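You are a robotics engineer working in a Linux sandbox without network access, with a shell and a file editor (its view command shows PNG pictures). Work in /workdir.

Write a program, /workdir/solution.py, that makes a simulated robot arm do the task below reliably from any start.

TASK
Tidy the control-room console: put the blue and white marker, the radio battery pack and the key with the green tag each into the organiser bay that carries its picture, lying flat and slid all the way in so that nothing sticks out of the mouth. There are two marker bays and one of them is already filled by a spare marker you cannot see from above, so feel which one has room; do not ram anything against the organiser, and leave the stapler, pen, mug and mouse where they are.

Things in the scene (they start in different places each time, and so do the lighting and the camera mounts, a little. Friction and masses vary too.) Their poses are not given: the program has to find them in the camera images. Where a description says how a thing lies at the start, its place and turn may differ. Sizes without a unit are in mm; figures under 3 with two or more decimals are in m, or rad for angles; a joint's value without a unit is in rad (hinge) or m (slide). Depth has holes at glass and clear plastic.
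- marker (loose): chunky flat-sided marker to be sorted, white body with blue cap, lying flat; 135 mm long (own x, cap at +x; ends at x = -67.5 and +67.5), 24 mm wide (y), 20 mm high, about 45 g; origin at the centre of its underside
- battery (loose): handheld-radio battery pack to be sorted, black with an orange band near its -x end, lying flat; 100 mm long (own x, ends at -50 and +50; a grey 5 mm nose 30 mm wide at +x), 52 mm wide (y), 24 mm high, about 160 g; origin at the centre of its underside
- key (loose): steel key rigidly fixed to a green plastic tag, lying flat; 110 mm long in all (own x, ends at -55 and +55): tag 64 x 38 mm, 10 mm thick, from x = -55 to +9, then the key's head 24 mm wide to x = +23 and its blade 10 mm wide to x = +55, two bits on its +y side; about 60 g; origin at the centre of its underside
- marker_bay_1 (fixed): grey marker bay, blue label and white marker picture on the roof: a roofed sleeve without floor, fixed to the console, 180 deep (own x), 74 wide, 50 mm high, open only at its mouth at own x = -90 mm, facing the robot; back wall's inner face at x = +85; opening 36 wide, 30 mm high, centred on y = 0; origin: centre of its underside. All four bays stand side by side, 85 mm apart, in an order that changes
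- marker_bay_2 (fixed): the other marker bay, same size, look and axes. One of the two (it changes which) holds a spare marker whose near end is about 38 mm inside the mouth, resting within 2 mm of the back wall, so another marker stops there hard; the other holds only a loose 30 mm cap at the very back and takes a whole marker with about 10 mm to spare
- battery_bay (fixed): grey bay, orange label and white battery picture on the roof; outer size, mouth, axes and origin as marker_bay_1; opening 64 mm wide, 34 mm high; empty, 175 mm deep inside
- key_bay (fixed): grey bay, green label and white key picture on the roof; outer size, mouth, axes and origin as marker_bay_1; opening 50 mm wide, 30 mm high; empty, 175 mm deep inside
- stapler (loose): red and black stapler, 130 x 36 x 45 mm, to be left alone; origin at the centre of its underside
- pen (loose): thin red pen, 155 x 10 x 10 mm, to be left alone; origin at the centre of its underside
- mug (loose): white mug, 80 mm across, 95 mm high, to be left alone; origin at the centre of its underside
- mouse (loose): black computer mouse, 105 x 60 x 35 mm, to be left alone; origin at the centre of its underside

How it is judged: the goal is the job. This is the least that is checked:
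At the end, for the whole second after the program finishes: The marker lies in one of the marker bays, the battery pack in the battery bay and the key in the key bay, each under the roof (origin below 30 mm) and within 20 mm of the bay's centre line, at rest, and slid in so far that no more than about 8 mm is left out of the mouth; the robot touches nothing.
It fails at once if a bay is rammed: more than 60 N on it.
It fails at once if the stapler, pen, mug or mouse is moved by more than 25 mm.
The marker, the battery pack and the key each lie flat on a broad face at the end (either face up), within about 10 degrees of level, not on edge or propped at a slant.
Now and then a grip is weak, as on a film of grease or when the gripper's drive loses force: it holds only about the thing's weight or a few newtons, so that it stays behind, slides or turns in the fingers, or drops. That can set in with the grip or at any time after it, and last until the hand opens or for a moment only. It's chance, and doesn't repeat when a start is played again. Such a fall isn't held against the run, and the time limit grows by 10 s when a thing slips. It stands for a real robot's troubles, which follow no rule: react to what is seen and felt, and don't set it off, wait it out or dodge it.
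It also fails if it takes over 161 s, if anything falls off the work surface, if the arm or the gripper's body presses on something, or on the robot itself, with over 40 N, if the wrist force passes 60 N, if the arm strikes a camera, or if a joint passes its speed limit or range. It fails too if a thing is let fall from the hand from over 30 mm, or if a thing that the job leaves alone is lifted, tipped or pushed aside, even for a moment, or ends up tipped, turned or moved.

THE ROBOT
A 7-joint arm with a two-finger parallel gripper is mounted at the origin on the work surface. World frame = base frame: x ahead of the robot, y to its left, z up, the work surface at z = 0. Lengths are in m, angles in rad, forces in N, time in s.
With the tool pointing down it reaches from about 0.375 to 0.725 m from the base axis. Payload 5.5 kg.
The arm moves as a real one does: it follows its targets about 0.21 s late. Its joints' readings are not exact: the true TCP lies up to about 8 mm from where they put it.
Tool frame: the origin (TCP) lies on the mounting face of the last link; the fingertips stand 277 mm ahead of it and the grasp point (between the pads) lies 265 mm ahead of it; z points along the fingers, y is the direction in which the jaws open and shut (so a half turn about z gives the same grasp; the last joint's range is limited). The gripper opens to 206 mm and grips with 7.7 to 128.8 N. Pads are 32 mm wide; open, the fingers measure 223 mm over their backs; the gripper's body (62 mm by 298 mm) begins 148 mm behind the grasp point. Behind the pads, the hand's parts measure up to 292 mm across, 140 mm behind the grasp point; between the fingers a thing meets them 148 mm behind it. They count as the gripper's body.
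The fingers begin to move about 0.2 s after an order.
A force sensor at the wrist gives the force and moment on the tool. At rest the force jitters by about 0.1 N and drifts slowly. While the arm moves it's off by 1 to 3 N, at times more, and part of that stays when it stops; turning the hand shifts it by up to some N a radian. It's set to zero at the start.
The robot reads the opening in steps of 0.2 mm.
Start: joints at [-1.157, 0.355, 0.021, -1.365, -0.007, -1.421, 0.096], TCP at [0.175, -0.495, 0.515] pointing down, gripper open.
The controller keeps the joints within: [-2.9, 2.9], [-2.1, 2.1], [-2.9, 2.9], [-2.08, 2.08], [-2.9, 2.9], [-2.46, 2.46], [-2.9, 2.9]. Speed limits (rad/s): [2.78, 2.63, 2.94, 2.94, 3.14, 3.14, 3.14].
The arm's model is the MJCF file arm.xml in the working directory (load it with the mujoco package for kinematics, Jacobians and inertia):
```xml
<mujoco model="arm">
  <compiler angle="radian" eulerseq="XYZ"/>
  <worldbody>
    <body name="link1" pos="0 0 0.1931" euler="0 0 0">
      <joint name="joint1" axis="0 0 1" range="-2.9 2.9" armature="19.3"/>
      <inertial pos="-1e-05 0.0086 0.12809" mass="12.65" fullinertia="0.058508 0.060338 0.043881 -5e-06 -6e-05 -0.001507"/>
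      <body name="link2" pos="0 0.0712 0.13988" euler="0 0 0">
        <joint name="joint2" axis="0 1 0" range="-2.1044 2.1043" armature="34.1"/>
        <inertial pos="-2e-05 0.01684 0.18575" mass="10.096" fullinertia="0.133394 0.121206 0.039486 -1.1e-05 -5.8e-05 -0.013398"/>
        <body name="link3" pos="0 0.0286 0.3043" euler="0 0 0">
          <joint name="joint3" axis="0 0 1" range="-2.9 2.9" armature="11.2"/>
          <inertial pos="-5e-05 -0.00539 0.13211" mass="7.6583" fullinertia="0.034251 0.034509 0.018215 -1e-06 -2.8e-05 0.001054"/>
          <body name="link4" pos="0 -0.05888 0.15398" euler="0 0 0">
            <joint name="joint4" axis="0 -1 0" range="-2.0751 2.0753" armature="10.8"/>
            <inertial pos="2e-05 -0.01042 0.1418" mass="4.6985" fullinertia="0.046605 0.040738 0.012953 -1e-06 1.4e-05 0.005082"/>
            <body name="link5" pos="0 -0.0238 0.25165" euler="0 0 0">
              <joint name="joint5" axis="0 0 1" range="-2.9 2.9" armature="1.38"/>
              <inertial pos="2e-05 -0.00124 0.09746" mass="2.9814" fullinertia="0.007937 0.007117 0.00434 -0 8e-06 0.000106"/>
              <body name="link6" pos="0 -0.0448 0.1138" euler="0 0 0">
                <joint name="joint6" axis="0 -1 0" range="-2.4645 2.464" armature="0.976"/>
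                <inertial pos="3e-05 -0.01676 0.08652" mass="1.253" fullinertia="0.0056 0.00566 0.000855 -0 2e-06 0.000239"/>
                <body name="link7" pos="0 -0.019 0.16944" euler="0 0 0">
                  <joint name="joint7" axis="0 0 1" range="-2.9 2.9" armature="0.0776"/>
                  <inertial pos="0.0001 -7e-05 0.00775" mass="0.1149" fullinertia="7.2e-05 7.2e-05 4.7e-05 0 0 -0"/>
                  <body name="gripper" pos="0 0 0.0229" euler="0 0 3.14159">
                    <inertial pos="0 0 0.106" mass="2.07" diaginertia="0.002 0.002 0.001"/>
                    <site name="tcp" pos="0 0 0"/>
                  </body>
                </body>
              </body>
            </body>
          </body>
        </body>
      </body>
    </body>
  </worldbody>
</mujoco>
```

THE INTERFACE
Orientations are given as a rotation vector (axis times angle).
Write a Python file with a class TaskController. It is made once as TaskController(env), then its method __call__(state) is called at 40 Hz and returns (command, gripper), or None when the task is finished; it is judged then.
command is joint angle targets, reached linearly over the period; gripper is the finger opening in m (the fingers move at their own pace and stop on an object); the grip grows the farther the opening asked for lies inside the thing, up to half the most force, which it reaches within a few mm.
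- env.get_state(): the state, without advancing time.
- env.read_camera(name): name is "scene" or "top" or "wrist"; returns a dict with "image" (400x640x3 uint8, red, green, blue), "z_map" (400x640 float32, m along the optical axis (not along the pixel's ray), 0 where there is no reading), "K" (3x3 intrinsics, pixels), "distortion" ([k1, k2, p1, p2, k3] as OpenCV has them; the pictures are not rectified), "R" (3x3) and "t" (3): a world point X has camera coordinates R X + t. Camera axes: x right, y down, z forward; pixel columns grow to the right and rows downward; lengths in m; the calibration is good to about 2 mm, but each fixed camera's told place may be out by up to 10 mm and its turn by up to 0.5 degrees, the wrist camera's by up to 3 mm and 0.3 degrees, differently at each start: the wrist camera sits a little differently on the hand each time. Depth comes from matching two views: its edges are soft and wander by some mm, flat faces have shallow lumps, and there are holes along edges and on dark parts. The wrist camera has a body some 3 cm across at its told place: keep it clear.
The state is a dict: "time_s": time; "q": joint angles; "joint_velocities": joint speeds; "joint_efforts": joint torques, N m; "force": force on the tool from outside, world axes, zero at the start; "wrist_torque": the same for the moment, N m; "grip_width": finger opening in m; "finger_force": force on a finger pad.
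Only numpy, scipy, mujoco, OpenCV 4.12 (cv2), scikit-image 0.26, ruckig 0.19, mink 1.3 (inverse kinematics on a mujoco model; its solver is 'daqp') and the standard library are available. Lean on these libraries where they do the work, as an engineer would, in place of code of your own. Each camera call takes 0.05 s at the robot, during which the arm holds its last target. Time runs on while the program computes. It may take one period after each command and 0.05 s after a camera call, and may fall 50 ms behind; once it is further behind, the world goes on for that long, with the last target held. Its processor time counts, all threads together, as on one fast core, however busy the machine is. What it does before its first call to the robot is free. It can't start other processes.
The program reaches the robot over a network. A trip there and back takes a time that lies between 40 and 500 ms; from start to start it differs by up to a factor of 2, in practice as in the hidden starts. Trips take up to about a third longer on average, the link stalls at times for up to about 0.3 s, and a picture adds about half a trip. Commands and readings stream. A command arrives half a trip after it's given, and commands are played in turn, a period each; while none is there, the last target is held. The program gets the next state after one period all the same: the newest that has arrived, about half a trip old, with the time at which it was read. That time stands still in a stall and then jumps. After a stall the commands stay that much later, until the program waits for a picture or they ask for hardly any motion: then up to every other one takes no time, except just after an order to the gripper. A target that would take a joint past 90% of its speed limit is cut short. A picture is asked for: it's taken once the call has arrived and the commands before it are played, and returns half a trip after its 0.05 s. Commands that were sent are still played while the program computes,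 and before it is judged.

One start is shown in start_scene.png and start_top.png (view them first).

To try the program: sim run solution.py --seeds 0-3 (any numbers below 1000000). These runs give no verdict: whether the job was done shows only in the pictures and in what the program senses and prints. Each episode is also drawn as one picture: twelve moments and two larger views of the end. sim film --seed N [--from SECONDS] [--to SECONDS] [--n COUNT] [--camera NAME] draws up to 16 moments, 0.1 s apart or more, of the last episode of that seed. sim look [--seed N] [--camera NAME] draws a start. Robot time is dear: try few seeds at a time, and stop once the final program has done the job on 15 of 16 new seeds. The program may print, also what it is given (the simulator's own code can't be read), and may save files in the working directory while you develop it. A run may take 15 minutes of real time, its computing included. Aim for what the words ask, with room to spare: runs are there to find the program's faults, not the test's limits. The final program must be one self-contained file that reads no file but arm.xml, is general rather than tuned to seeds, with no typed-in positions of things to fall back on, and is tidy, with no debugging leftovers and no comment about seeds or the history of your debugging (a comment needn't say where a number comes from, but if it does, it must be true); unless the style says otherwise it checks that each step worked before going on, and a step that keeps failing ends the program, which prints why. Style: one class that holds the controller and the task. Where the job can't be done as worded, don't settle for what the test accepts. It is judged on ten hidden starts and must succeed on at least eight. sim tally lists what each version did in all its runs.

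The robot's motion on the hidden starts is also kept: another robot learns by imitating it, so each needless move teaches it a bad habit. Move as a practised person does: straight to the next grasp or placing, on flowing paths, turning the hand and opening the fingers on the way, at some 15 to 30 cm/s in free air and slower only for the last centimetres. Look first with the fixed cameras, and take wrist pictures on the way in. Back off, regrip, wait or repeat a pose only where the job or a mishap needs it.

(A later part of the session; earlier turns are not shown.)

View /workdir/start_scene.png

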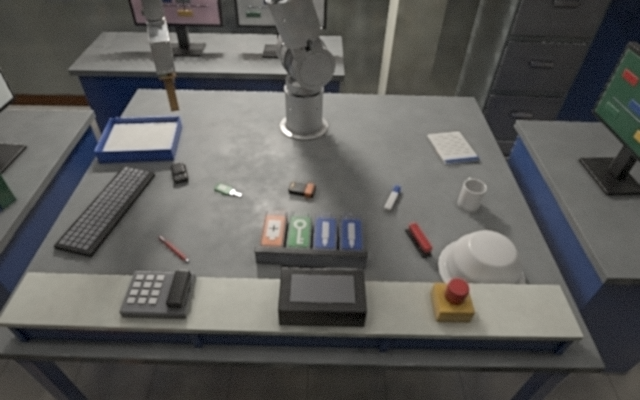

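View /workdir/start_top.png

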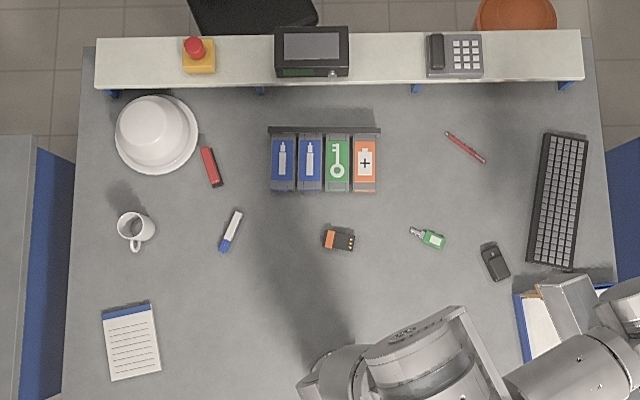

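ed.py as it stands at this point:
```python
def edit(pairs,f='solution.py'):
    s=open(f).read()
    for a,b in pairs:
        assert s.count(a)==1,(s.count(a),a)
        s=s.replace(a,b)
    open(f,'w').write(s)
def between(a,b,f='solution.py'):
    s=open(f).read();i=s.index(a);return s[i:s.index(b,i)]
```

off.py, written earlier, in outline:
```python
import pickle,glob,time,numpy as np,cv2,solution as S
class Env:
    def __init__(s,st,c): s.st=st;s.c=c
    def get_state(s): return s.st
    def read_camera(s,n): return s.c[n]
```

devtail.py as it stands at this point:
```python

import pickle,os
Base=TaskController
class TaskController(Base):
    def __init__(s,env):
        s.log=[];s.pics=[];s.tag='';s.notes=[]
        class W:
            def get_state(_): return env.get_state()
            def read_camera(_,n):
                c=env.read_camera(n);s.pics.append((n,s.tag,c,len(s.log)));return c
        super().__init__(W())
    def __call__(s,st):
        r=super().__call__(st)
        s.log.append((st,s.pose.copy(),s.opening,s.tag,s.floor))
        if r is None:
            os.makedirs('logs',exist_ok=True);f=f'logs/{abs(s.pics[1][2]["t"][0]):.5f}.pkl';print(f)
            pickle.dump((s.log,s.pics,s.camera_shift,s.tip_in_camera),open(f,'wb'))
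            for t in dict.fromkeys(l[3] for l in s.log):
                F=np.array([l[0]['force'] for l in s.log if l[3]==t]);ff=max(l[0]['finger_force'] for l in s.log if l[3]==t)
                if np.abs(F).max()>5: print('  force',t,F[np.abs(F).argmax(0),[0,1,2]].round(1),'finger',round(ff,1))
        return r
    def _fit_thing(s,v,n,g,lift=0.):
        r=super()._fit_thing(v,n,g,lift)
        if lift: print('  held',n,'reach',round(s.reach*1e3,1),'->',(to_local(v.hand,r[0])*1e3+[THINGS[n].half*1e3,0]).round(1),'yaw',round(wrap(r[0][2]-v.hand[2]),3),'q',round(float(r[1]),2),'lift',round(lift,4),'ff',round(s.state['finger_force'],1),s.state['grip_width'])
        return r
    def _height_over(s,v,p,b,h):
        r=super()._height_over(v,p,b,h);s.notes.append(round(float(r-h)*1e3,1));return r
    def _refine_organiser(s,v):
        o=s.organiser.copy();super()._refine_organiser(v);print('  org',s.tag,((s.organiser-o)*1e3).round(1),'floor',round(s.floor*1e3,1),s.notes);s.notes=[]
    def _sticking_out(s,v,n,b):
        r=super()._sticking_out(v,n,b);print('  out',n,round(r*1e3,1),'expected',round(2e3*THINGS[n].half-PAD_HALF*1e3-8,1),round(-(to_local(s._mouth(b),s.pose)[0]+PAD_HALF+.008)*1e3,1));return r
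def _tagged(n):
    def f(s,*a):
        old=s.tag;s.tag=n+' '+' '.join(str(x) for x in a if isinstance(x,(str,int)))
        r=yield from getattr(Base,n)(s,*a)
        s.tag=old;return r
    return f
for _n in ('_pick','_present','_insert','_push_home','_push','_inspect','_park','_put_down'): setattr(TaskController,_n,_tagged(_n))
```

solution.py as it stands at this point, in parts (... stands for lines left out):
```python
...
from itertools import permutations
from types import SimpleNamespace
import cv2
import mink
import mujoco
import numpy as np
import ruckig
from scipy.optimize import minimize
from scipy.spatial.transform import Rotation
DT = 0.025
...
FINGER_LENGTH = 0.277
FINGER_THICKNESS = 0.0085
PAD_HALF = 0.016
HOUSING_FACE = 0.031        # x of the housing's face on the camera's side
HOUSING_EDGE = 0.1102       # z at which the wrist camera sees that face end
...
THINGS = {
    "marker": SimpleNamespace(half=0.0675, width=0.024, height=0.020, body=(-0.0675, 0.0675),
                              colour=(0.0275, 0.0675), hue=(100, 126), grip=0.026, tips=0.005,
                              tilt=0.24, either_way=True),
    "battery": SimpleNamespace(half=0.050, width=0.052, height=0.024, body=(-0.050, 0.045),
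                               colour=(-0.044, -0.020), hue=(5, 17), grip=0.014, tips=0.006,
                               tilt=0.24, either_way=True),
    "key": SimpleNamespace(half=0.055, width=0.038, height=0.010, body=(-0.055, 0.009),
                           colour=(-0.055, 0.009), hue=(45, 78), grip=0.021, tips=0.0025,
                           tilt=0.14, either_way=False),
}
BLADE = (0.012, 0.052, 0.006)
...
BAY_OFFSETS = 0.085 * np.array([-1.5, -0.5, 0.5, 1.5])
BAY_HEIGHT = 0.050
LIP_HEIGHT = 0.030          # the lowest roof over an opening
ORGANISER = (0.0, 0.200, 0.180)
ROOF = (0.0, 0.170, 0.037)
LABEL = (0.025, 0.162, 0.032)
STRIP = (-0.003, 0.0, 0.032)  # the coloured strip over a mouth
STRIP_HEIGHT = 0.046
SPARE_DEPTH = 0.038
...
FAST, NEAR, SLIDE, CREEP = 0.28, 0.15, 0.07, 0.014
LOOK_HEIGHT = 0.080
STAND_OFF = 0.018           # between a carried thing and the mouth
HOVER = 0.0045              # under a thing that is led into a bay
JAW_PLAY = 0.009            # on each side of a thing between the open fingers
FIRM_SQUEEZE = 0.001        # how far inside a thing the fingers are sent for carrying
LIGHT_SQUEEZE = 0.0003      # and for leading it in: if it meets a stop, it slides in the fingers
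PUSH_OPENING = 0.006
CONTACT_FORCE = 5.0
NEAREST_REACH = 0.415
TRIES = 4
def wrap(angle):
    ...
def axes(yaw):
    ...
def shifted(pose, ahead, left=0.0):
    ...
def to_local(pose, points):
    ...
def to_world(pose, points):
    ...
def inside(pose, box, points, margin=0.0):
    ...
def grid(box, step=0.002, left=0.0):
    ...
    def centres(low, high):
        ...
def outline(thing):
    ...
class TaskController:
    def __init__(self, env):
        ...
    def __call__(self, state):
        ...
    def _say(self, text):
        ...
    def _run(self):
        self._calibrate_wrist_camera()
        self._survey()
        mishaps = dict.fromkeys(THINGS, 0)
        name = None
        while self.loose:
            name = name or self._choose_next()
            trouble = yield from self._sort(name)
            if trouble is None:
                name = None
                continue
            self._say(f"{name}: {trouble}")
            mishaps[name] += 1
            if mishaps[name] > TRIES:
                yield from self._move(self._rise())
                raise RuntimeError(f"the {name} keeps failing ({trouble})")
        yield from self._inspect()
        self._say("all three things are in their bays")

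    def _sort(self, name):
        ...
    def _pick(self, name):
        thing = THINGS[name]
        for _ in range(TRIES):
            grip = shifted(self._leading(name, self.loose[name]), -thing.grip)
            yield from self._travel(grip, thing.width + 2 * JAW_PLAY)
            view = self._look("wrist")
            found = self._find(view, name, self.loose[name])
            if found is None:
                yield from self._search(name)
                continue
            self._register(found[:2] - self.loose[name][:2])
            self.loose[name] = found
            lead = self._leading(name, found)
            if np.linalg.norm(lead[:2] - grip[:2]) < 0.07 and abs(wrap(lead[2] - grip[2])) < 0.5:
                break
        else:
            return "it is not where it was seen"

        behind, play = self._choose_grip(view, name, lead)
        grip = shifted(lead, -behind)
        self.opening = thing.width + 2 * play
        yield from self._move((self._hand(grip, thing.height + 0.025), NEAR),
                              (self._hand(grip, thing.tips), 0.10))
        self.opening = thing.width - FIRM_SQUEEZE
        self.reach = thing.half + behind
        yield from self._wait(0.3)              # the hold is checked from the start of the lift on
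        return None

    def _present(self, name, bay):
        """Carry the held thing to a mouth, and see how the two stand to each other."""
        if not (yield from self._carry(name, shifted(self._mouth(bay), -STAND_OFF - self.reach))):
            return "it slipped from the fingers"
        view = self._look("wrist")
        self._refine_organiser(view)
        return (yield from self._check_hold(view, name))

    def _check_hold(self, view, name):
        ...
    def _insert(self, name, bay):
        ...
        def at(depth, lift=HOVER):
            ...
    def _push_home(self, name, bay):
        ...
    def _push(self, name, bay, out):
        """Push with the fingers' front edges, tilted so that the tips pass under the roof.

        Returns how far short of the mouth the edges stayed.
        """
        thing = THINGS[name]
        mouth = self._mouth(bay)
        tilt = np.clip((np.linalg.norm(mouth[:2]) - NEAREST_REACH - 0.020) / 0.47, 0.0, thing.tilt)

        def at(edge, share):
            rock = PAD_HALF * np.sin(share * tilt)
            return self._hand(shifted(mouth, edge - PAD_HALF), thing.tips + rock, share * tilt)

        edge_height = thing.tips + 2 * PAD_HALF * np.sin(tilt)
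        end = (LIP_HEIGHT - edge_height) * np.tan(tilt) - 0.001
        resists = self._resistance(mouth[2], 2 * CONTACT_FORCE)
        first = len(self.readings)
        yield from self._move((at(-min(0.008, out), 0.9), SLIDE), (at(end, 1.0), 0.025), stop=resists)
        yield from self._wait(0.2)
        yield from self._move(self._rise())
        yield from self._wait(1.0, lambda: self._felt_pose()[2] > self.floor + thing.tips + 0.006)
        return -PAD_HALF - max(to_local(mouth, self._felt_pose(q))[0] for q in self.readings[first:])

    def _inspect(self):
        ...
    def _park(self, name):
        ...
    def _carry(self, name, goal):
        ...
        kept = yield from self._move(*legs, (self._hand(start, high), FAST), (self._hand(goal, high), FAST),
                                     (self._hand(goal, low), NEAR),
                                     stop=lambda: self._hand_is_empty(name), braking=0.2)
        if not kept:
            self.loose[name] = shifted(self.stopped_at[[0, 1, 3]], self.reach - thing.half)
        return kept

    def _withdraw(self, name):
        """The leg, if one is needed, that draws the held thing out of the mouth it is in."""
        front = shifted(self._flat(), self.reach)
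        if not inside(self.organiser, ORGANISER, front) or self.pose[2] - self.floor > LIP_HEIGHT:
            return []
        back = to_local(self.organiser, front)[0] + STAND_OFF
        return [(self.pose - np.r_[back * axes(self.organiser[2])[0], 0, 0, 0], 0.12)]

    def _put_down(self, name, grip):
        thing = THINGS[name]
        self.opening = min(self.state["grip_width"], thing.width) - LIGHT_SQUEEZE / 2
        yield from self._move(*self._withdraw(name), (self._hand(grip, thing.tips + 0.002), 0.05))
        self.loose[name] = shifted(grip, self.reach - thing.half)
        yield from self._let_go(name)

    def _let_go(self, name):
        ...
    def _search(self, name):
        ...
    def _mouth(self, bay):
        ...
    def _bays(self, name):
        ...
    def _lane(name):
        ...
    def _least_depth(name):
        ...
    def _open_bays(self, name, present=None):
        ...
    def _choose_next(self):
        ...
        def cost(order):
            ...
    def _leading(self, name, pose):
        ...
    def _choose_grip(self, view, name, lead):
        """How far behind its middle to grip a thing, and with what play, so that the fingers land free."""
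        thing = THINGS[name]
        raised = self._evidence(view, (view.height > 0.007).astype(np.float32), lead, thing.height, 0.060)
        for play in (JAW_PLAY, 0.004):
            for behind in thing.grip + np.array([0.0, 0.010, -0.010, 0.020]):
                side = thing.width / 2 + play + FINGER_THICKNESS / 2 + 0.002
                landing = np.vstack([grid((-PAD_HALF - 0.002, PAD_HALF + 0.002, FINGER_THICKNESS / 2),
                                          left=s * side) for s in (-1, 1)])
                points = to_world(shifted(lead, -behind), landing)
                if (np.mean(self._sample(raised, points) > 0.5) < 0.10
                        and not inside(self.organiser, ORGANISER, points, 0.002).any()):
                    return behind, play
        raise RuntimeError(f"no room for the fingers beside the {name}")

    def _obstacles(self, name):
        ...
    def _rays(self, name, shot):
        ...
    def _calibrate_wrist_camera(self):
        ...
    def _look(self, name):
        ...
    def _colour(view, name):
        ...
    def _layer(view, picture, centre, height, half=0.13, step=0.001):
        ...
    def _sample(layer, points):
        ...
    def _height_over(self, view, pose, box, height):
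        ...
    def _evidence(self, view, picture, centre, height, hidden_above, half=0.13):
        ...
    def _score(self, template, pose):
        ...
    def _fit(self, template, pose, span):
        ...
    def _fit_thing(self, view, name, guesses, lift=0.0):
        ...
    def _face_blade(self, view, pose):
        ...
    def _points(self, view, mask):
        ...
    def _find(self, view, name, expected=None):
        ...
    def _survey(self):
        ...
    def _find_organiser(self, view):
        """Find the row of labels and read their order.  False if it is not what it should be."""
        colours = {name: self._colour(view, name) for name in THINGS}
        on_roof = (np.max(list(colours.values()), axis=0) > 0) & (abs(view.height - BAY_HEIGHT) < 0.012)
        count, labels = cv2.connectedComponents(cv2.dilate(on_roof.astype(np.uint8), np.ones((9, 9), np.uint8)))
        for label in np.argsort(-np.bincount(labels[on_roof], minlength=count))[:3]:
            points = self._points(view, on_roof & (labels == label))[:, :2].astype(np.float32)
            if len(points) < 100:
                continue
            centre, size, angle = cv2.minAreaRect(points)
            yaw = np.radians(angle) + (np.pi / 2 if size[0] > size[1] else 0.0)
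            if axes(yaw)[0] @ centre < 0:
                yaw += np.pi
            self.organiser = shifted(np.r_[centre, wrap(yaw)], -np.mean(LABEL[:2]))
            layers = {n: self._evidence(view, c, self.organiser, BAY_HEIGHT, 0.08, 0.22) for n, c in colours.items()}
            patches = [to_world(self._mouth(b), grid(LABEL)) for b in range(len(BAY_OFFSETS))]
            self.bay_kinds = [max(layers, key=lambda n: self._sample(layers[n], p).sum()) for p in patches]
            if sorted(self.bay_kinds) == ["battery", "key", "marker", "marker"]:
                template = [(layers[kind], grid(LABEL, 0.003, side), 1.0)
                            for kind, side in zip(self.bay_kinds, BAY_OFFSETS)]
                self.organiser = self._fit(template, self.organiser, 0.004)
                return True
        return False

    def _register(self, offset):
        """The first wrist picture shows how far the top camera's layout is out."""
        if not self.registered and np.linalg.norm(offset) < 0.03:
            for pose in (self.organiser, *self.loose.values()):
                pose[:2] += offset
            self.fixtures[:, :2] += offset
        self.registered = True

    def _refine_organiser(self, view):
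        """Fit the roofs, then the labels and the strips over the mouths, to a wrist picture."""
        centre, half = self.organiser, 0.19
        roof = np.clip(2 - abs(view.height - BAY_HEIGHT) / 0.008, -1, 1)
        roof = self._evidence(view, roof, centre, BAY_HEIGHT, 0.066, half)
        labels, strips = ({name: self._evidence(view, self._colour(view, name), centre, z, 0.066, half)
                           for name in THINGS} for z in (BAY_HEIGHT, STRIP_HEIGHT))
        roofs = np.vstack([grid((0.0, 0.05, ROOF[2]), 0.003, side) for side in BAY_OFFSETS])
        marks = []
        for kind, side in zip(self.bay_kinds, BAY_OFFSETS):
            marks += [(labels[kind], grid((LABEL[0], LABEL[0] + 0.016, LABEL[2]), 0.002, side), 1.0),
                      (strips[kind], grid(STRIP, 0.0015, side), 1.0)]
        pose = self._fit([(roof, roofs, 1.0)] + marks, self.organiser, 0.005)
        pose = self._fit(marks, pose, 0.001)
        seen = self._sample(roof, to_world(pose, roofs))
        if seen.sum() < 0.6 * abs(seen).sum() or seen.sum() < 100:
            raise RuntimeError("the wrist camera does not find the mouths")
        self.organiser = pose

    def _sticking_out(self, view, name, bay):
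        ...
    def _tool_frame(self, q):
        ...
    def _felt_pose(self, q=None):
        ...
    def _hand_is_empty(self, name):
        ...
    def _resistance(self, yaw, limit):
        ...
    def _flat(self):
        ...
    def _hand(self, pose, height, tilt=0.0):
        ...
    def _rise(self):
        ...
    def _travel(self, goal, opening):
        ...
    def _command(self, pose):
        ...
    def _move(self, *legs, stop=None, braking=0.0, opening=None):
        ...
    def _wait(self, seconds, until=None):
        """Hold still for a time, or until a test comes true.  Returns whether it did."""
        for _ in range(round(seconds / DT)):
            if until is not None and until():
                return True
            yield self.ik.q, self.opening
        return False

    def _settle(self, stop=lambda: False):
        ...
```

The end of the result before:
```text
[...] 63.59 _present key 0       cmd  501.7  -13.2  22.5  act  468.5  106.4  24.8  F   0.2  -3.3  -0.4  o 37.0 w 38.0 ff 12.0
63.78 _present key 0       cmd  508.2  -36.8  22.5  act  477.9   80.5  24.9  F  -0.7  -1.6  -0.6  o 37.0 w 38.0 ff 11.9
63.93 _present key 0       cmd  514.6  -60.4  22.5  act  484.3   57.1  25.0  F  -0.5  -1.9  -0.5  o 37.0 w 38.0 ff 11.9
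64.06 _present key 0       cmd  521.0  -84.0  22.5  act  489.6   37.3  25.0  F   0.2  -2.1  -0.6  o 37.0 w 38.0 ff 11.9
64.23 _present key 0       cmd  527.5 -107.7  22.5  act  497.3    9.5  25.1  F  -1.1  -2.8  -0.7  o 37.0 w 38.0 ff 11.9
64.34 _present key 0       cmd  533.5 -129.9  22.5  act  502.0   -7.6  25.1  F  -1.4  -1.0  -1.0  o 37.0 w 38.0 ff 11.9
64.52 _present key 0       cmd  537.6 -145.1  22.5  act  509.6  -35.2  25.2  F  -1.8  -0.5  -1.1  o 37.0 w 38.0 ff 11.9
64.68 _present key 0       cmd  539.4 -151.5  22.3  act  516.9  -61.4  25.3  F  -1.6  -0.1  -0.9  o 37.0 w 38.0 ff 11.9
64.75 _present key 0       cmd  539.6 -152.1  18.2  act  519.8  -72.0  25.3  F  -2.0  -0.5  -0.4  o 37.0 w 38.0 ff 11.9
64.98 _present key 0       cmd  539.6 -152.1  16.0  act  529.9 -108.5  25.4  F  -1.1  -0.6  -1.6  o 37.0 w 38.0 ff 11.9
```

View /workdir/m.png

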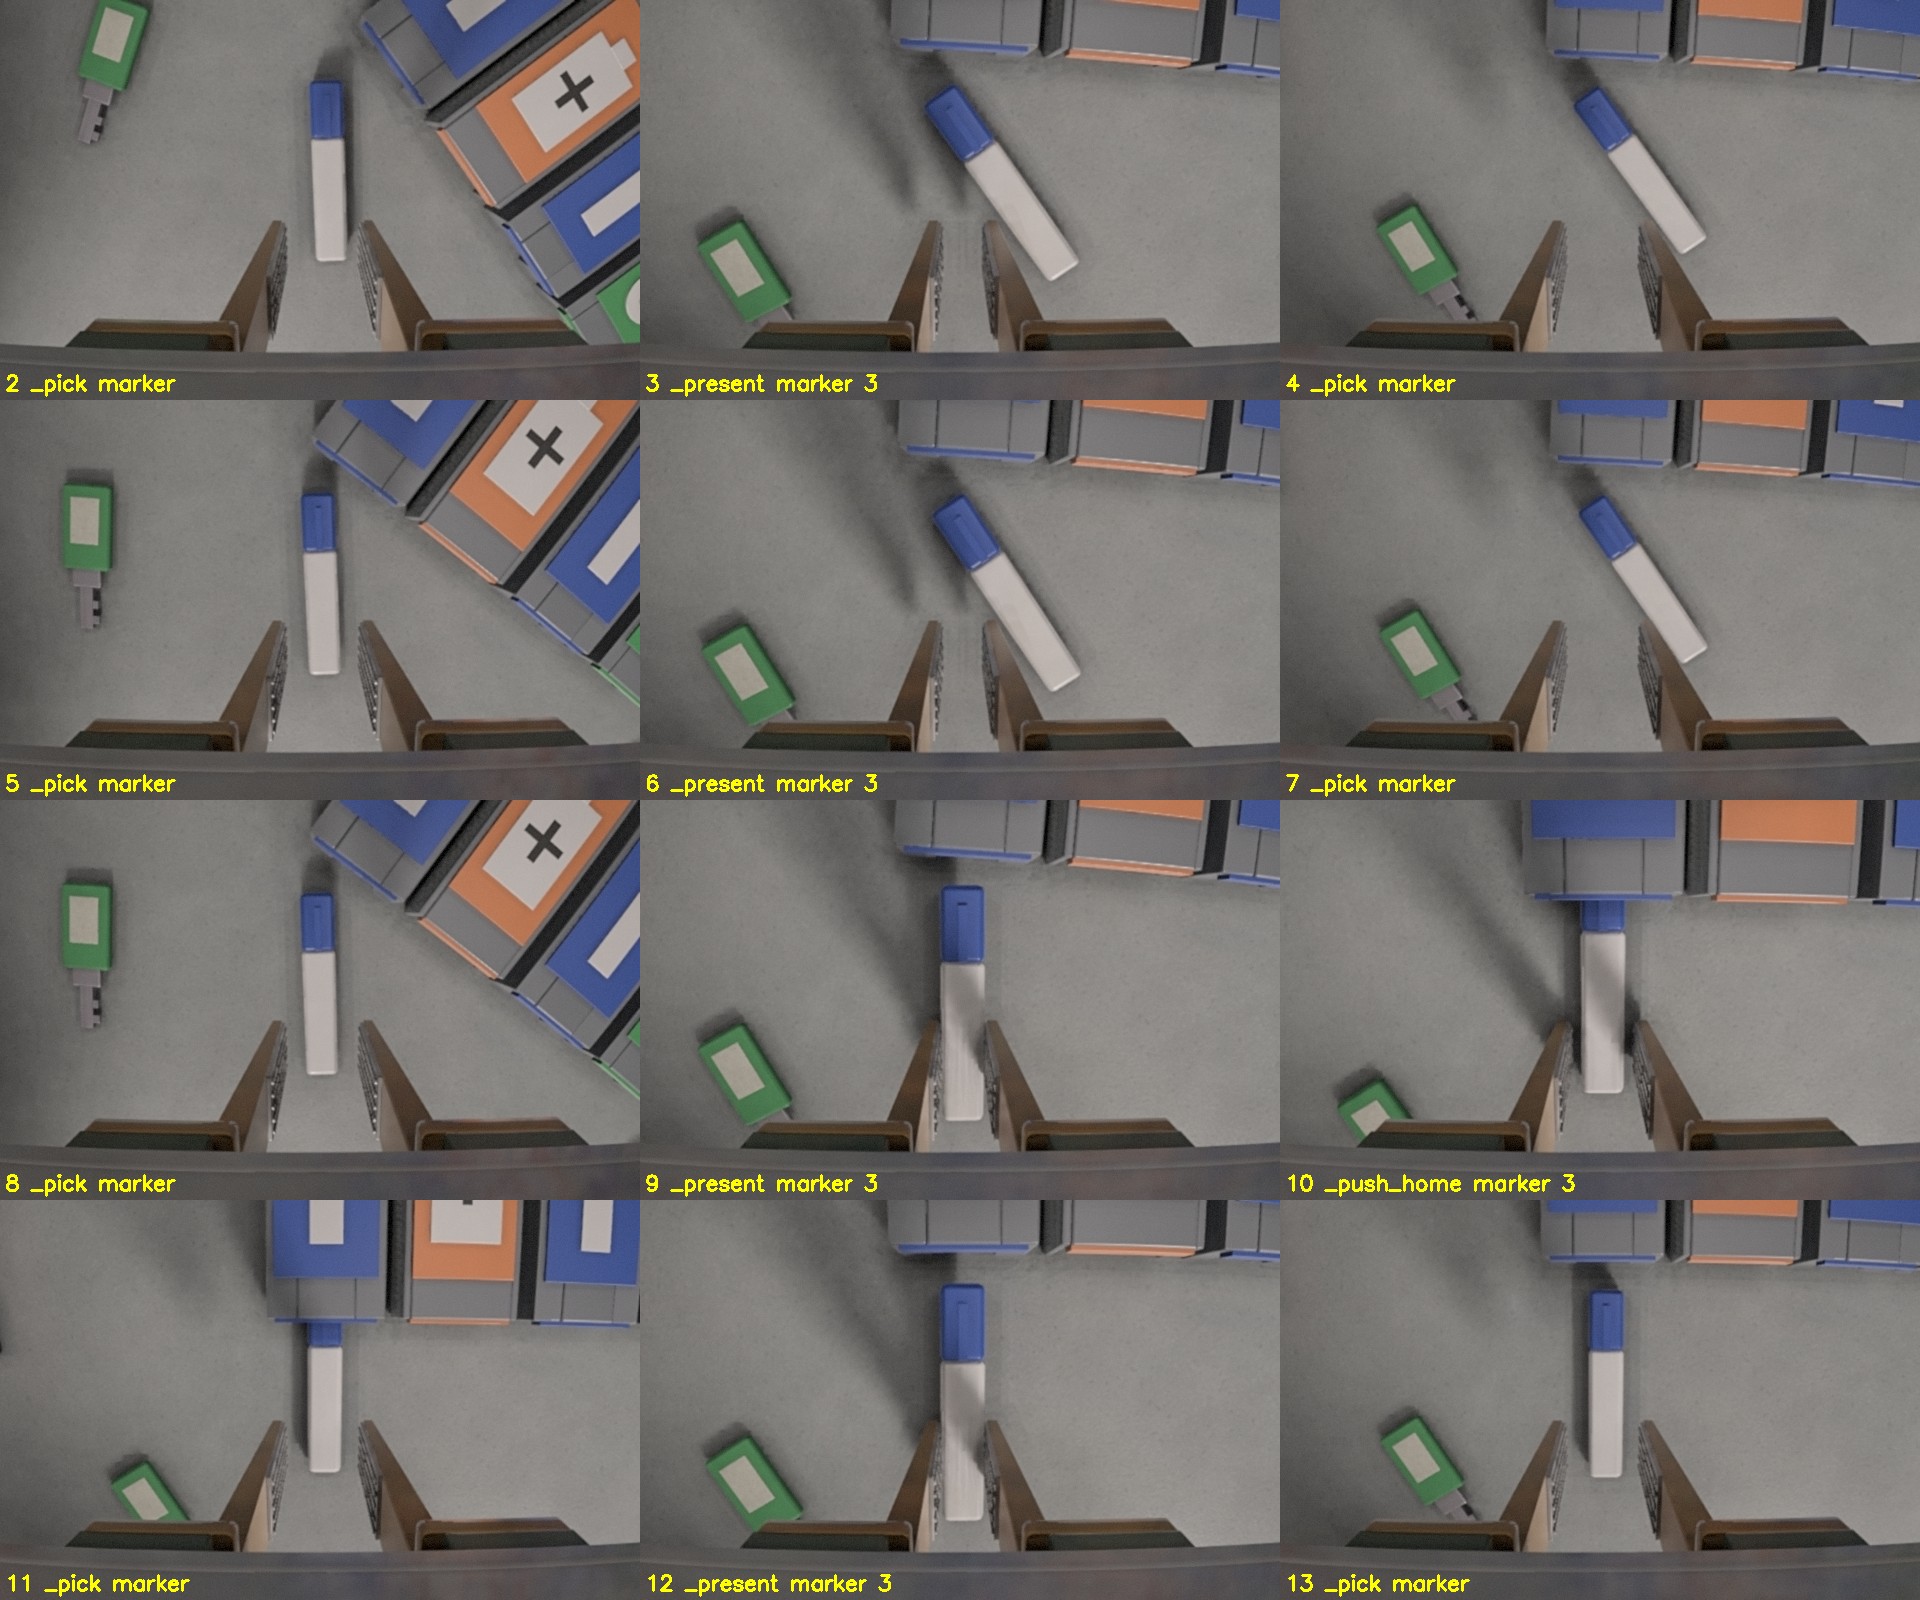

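```bash
cd /workdir; python - <<'E'
from ed import *
edit([
(between("        mishaps = dict.fromkeys","        yield from self._inspect()"),
'''        attempts = dict.fromkeys(THINGS, 0)
        trouble = None
        while self.loose:
            if trouble is None:
                name = self._choose_next()
            if attempts[name] == TRIES:
                yield from self._move(self._rise())
                raise RuntimeError(f"the {name} is not in after {TRIES} attempts ({trouble or 'way blocked'})")
            attempts[name] += 1
            trouble = yield from self._sort(name)
            if trouble is not None:
                self._say(f"{name}: {trouble}")
'''),
("TRIES = 4","TRIES = 5"),
('''        view = self._look("wrist")
        self._refine_organiser(view)
        return (yield from self._check_hold(view, name))''','''        return (yield from self._check_hold(self._look_at_mouths(), name))'''),
('''        view = self._look("wrist")
        self._refine_organiser(view)
        out = self._sticking_out(view, name, bay)''','''        out = self._sticking_out(self._look_at_mouths(), name, bay)'''),
('''            view = self._look("wrist")
            self._refine_organiser(view)
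''','''            view = self._look_at_mouths()
'''),
('''    def _refine_organiser(self, view):
        """Fit the roofs, then the labels and the strips over the mouths, to a wrist picture."""
''','''    def _look_at_mouths(self):
        """Take a wrist picture that shows mouths, and correct the organiser's pose by it."""
        for _ in range(TRIES):
            view = self._look("wrist")
            if self._refine_organiser(view):
                return view
        raise RuntimeError("the wrist camera does not find the mouths")

    def _refine_organiser(self, view):
        """Fit the roofs, then the labels and the strips over the mouths.  False if they are not seen."""
'''),
('''            raise RuntimeError("the wrist camera does not find the mouths")
        self.organiser = pose
''','''            return False
        self.organiser = pose
        return True
'''),
(between("    def _withdraw","    def _put_down"),
'''    def _withdraw(self, name):
        """The legs, if any are needed, that draw the held thing out of the mouth it is in."""
        front = shifted(self._flat(), self.reach)
        if not inside(self.organiser, ORGANISER, front):
            return []
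        back = to_local(self.organiser, front)[0] + STAND_OFF
        height = THINGS[name].tips + HOVER
        return [(self._hand(self._flat(), height), 0.05), (self._hand(shifted(self._flat(), -back), height), 0.12)]

'''),
("np.array([0.0, 0.010, -0.010, 0.020])","np.array([0.0, -0.010, 0.007])"),
('''(self._hand(grip, thing.height + 0.025), NEAR),
                              (self._hand(grip, thing.tips), 0.10))''','''(self._hand(grip, BAY_HEIGHT + 0.005), NEAR), (self._hand(grip, thing.tips), 0.12))'''),
("thing.tips + 0.006)","thing.tips + 0.010)"),
("        yield from self._move(*self._withdraw(name), (self._hand(grip, thing.tips + 0.002), 0.05))","        yield from self._move(*self._withdraw(name), (self._hand(grip, thing.tips + 0.002), 0.05))"),
])
edit([("super()._refine_organiser(v);print(","r=super()._refine_organiser(v);print("),("s.notes);s.notes=[]","s.notes);s.notes=[];return r")],'devtail.py')
E
cat > surv.py <<'E'
import pickle,os
class TaskController:
    def __init__(s, env):
        d={'state':env.get_state()}
        for c in ('wrist','top'): d[c]=env.read_camera(c)
        f=f"data/s{abs(d['top']['t'][0]):.5f}.pkl";pickle.dump(d,open(f,'wb'));print(f)
    def __call__(s,st): return None
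E
sim run surv.py --seeds 100-123 | grep -e '^seed' -e data/ | paste - - | awk '{print $2,$NF}' > seeds.txt
cat > off2.py <<'E'
from off import *
from itertools import permutations
ims=[]
for l in open('seeds.txt'):
    sd,f=l.split();D=pickle.load(open(f,'rb'));c=S.TaskController(Env(D['state'],D))
    c._calibrate_wrist_camera();c._survey()
    v=c._look('top');im=cv2.resize(v.image[...,::-1],None,fx=1.5,fy=1.5)
    blk=min(sum(1-len(c._open_bays(n,o[i:]))/len(c._bays(n)) for i,n in enumerate(o)) for o in permutations(c.loose))
    print(sd,c.camera_shift,c.organiser,'blocked',blk,[round(float(c._fit_thing(v,n,[p])[1]),2) for n,p in c.loose.items()],[round(float(np.hypot(*p[:2])),3) for p in c.loose.values()])
    for n,p in c.loose.items(): draw(im,v,p,S.outline(S.THINGS[n]),S.THINGS[n].height,k=1.5)
    for b in range(4): draw(im,v,c._mouth(b),S.LABEL,.05,k=1.5)
    im=im[175:440,250:770].copy();cv2.putText(im,sd,(5,20),0,.6,(0,255,255),2);ims.append(im)
cv2.imwrite('m.png',np.vstack([np.hstack(ims[i:i+4]) for i in range(0,24,4)]))
E
python off2.py
```

View /workdir/m.png

```text
100: [-0.0002  0.0019 -0.0006] [ 0.6089 -0.0402 -0.1388] blocked 0.0 [0.95, 0.97, 0.78] [0.622, 0.489, 0.614]
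101: [ 0.0005  0.0015 -0.0013] [ 0.6055 -0.1009  0.0273] blocked 0.0 [0.89, 0.94, 0.86] [0.427, 0.494, 0.573]
102: [ 0.     -0.0017  0.0018] [ 0.5783 -0.0213 -0.0572] blocked 0.0 [0.9, 0.98, 0.94] [0.57, 0.636, 0.448]
103: [ 0.0013  0.0012 -0.0002] [0.6271 0.0314 0.0718] blocked 0.0 [0.93, 0.87, 0.81] [0.481, 0.512, 0.536]
104: [-0.0006  0.0017 -0.001 ] [ 0.5969 -0.0016  0.1463] blocked 0.0 [0.78, 0.98, 0.94] [0.471, 0.474, 0.532]
105: [ 0.0024 -0.0003 -0.0014] [ 0.5922 -0.0709 -0.0643] blocked 0.0 [0.95, 0.96, 0.62] [0.672, 0.652, 0.539]
106: [-0.0001  0.0002 -0.0014] [0.5031 0.1218 0.1275] blocked 0.0 [0.78, 0.92, 0.91] [0.527, 0.424, 0.695]
107: [ 0.0005 -0.0001  0.0003] [ 0.5824 -0.0987  0.0689] blocked 0.0 [0.87, 0.98, 0.8] [0.62, 0.45, 0.59]
108: [-0.0003  0.0015  0.001 ] [0.5671 0.0884 0.0946] blocked 0.0 [0.86, 0.96, 0.79] [0.497, 0.59, 0.571]
109: [ 0.003  -0.0003 -0.001 ] [ 0.6065 -0.0376 -0.0492] blocked 0.0 [0.79, 0.86, 0.95] [0.631, 0.474, 0.555]
110: [ 0.0001  0.0023 -0.0016] [ 0.5782 -0.1007  0.003 ] blocked 0.0 [0.59, 0.96, 0.98] [0.43, 0.484, 0.688]
111: [ 0.0004  0.0013 -0.0005] [ 0.6002 -0.0464  0.0408] blocked 0.0 [0.79, 0.99, 0.86] [0.495, 0.592, 0.605]
112: [ 0.0017 -0.0002 -0.0017] [ 0.5867  0.0441 -0.1417] blocked 0.0 [0.83, 0.98, 0.61] [0.663, 0.67, 0.504]
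Traceback (most recent call last):
  File "/workdir/off2.py", line 6, in <module>
    c._calibrate_wrist_camera();c._survey()
                                ~~~~~~~~~^^
  File "/workdir/solution.py", line 685, in _survey
    raise RuntimeError("the top camera does not show the organiser and all three things")
RuntimeError: the top camera does not show the organiser and all three things
```

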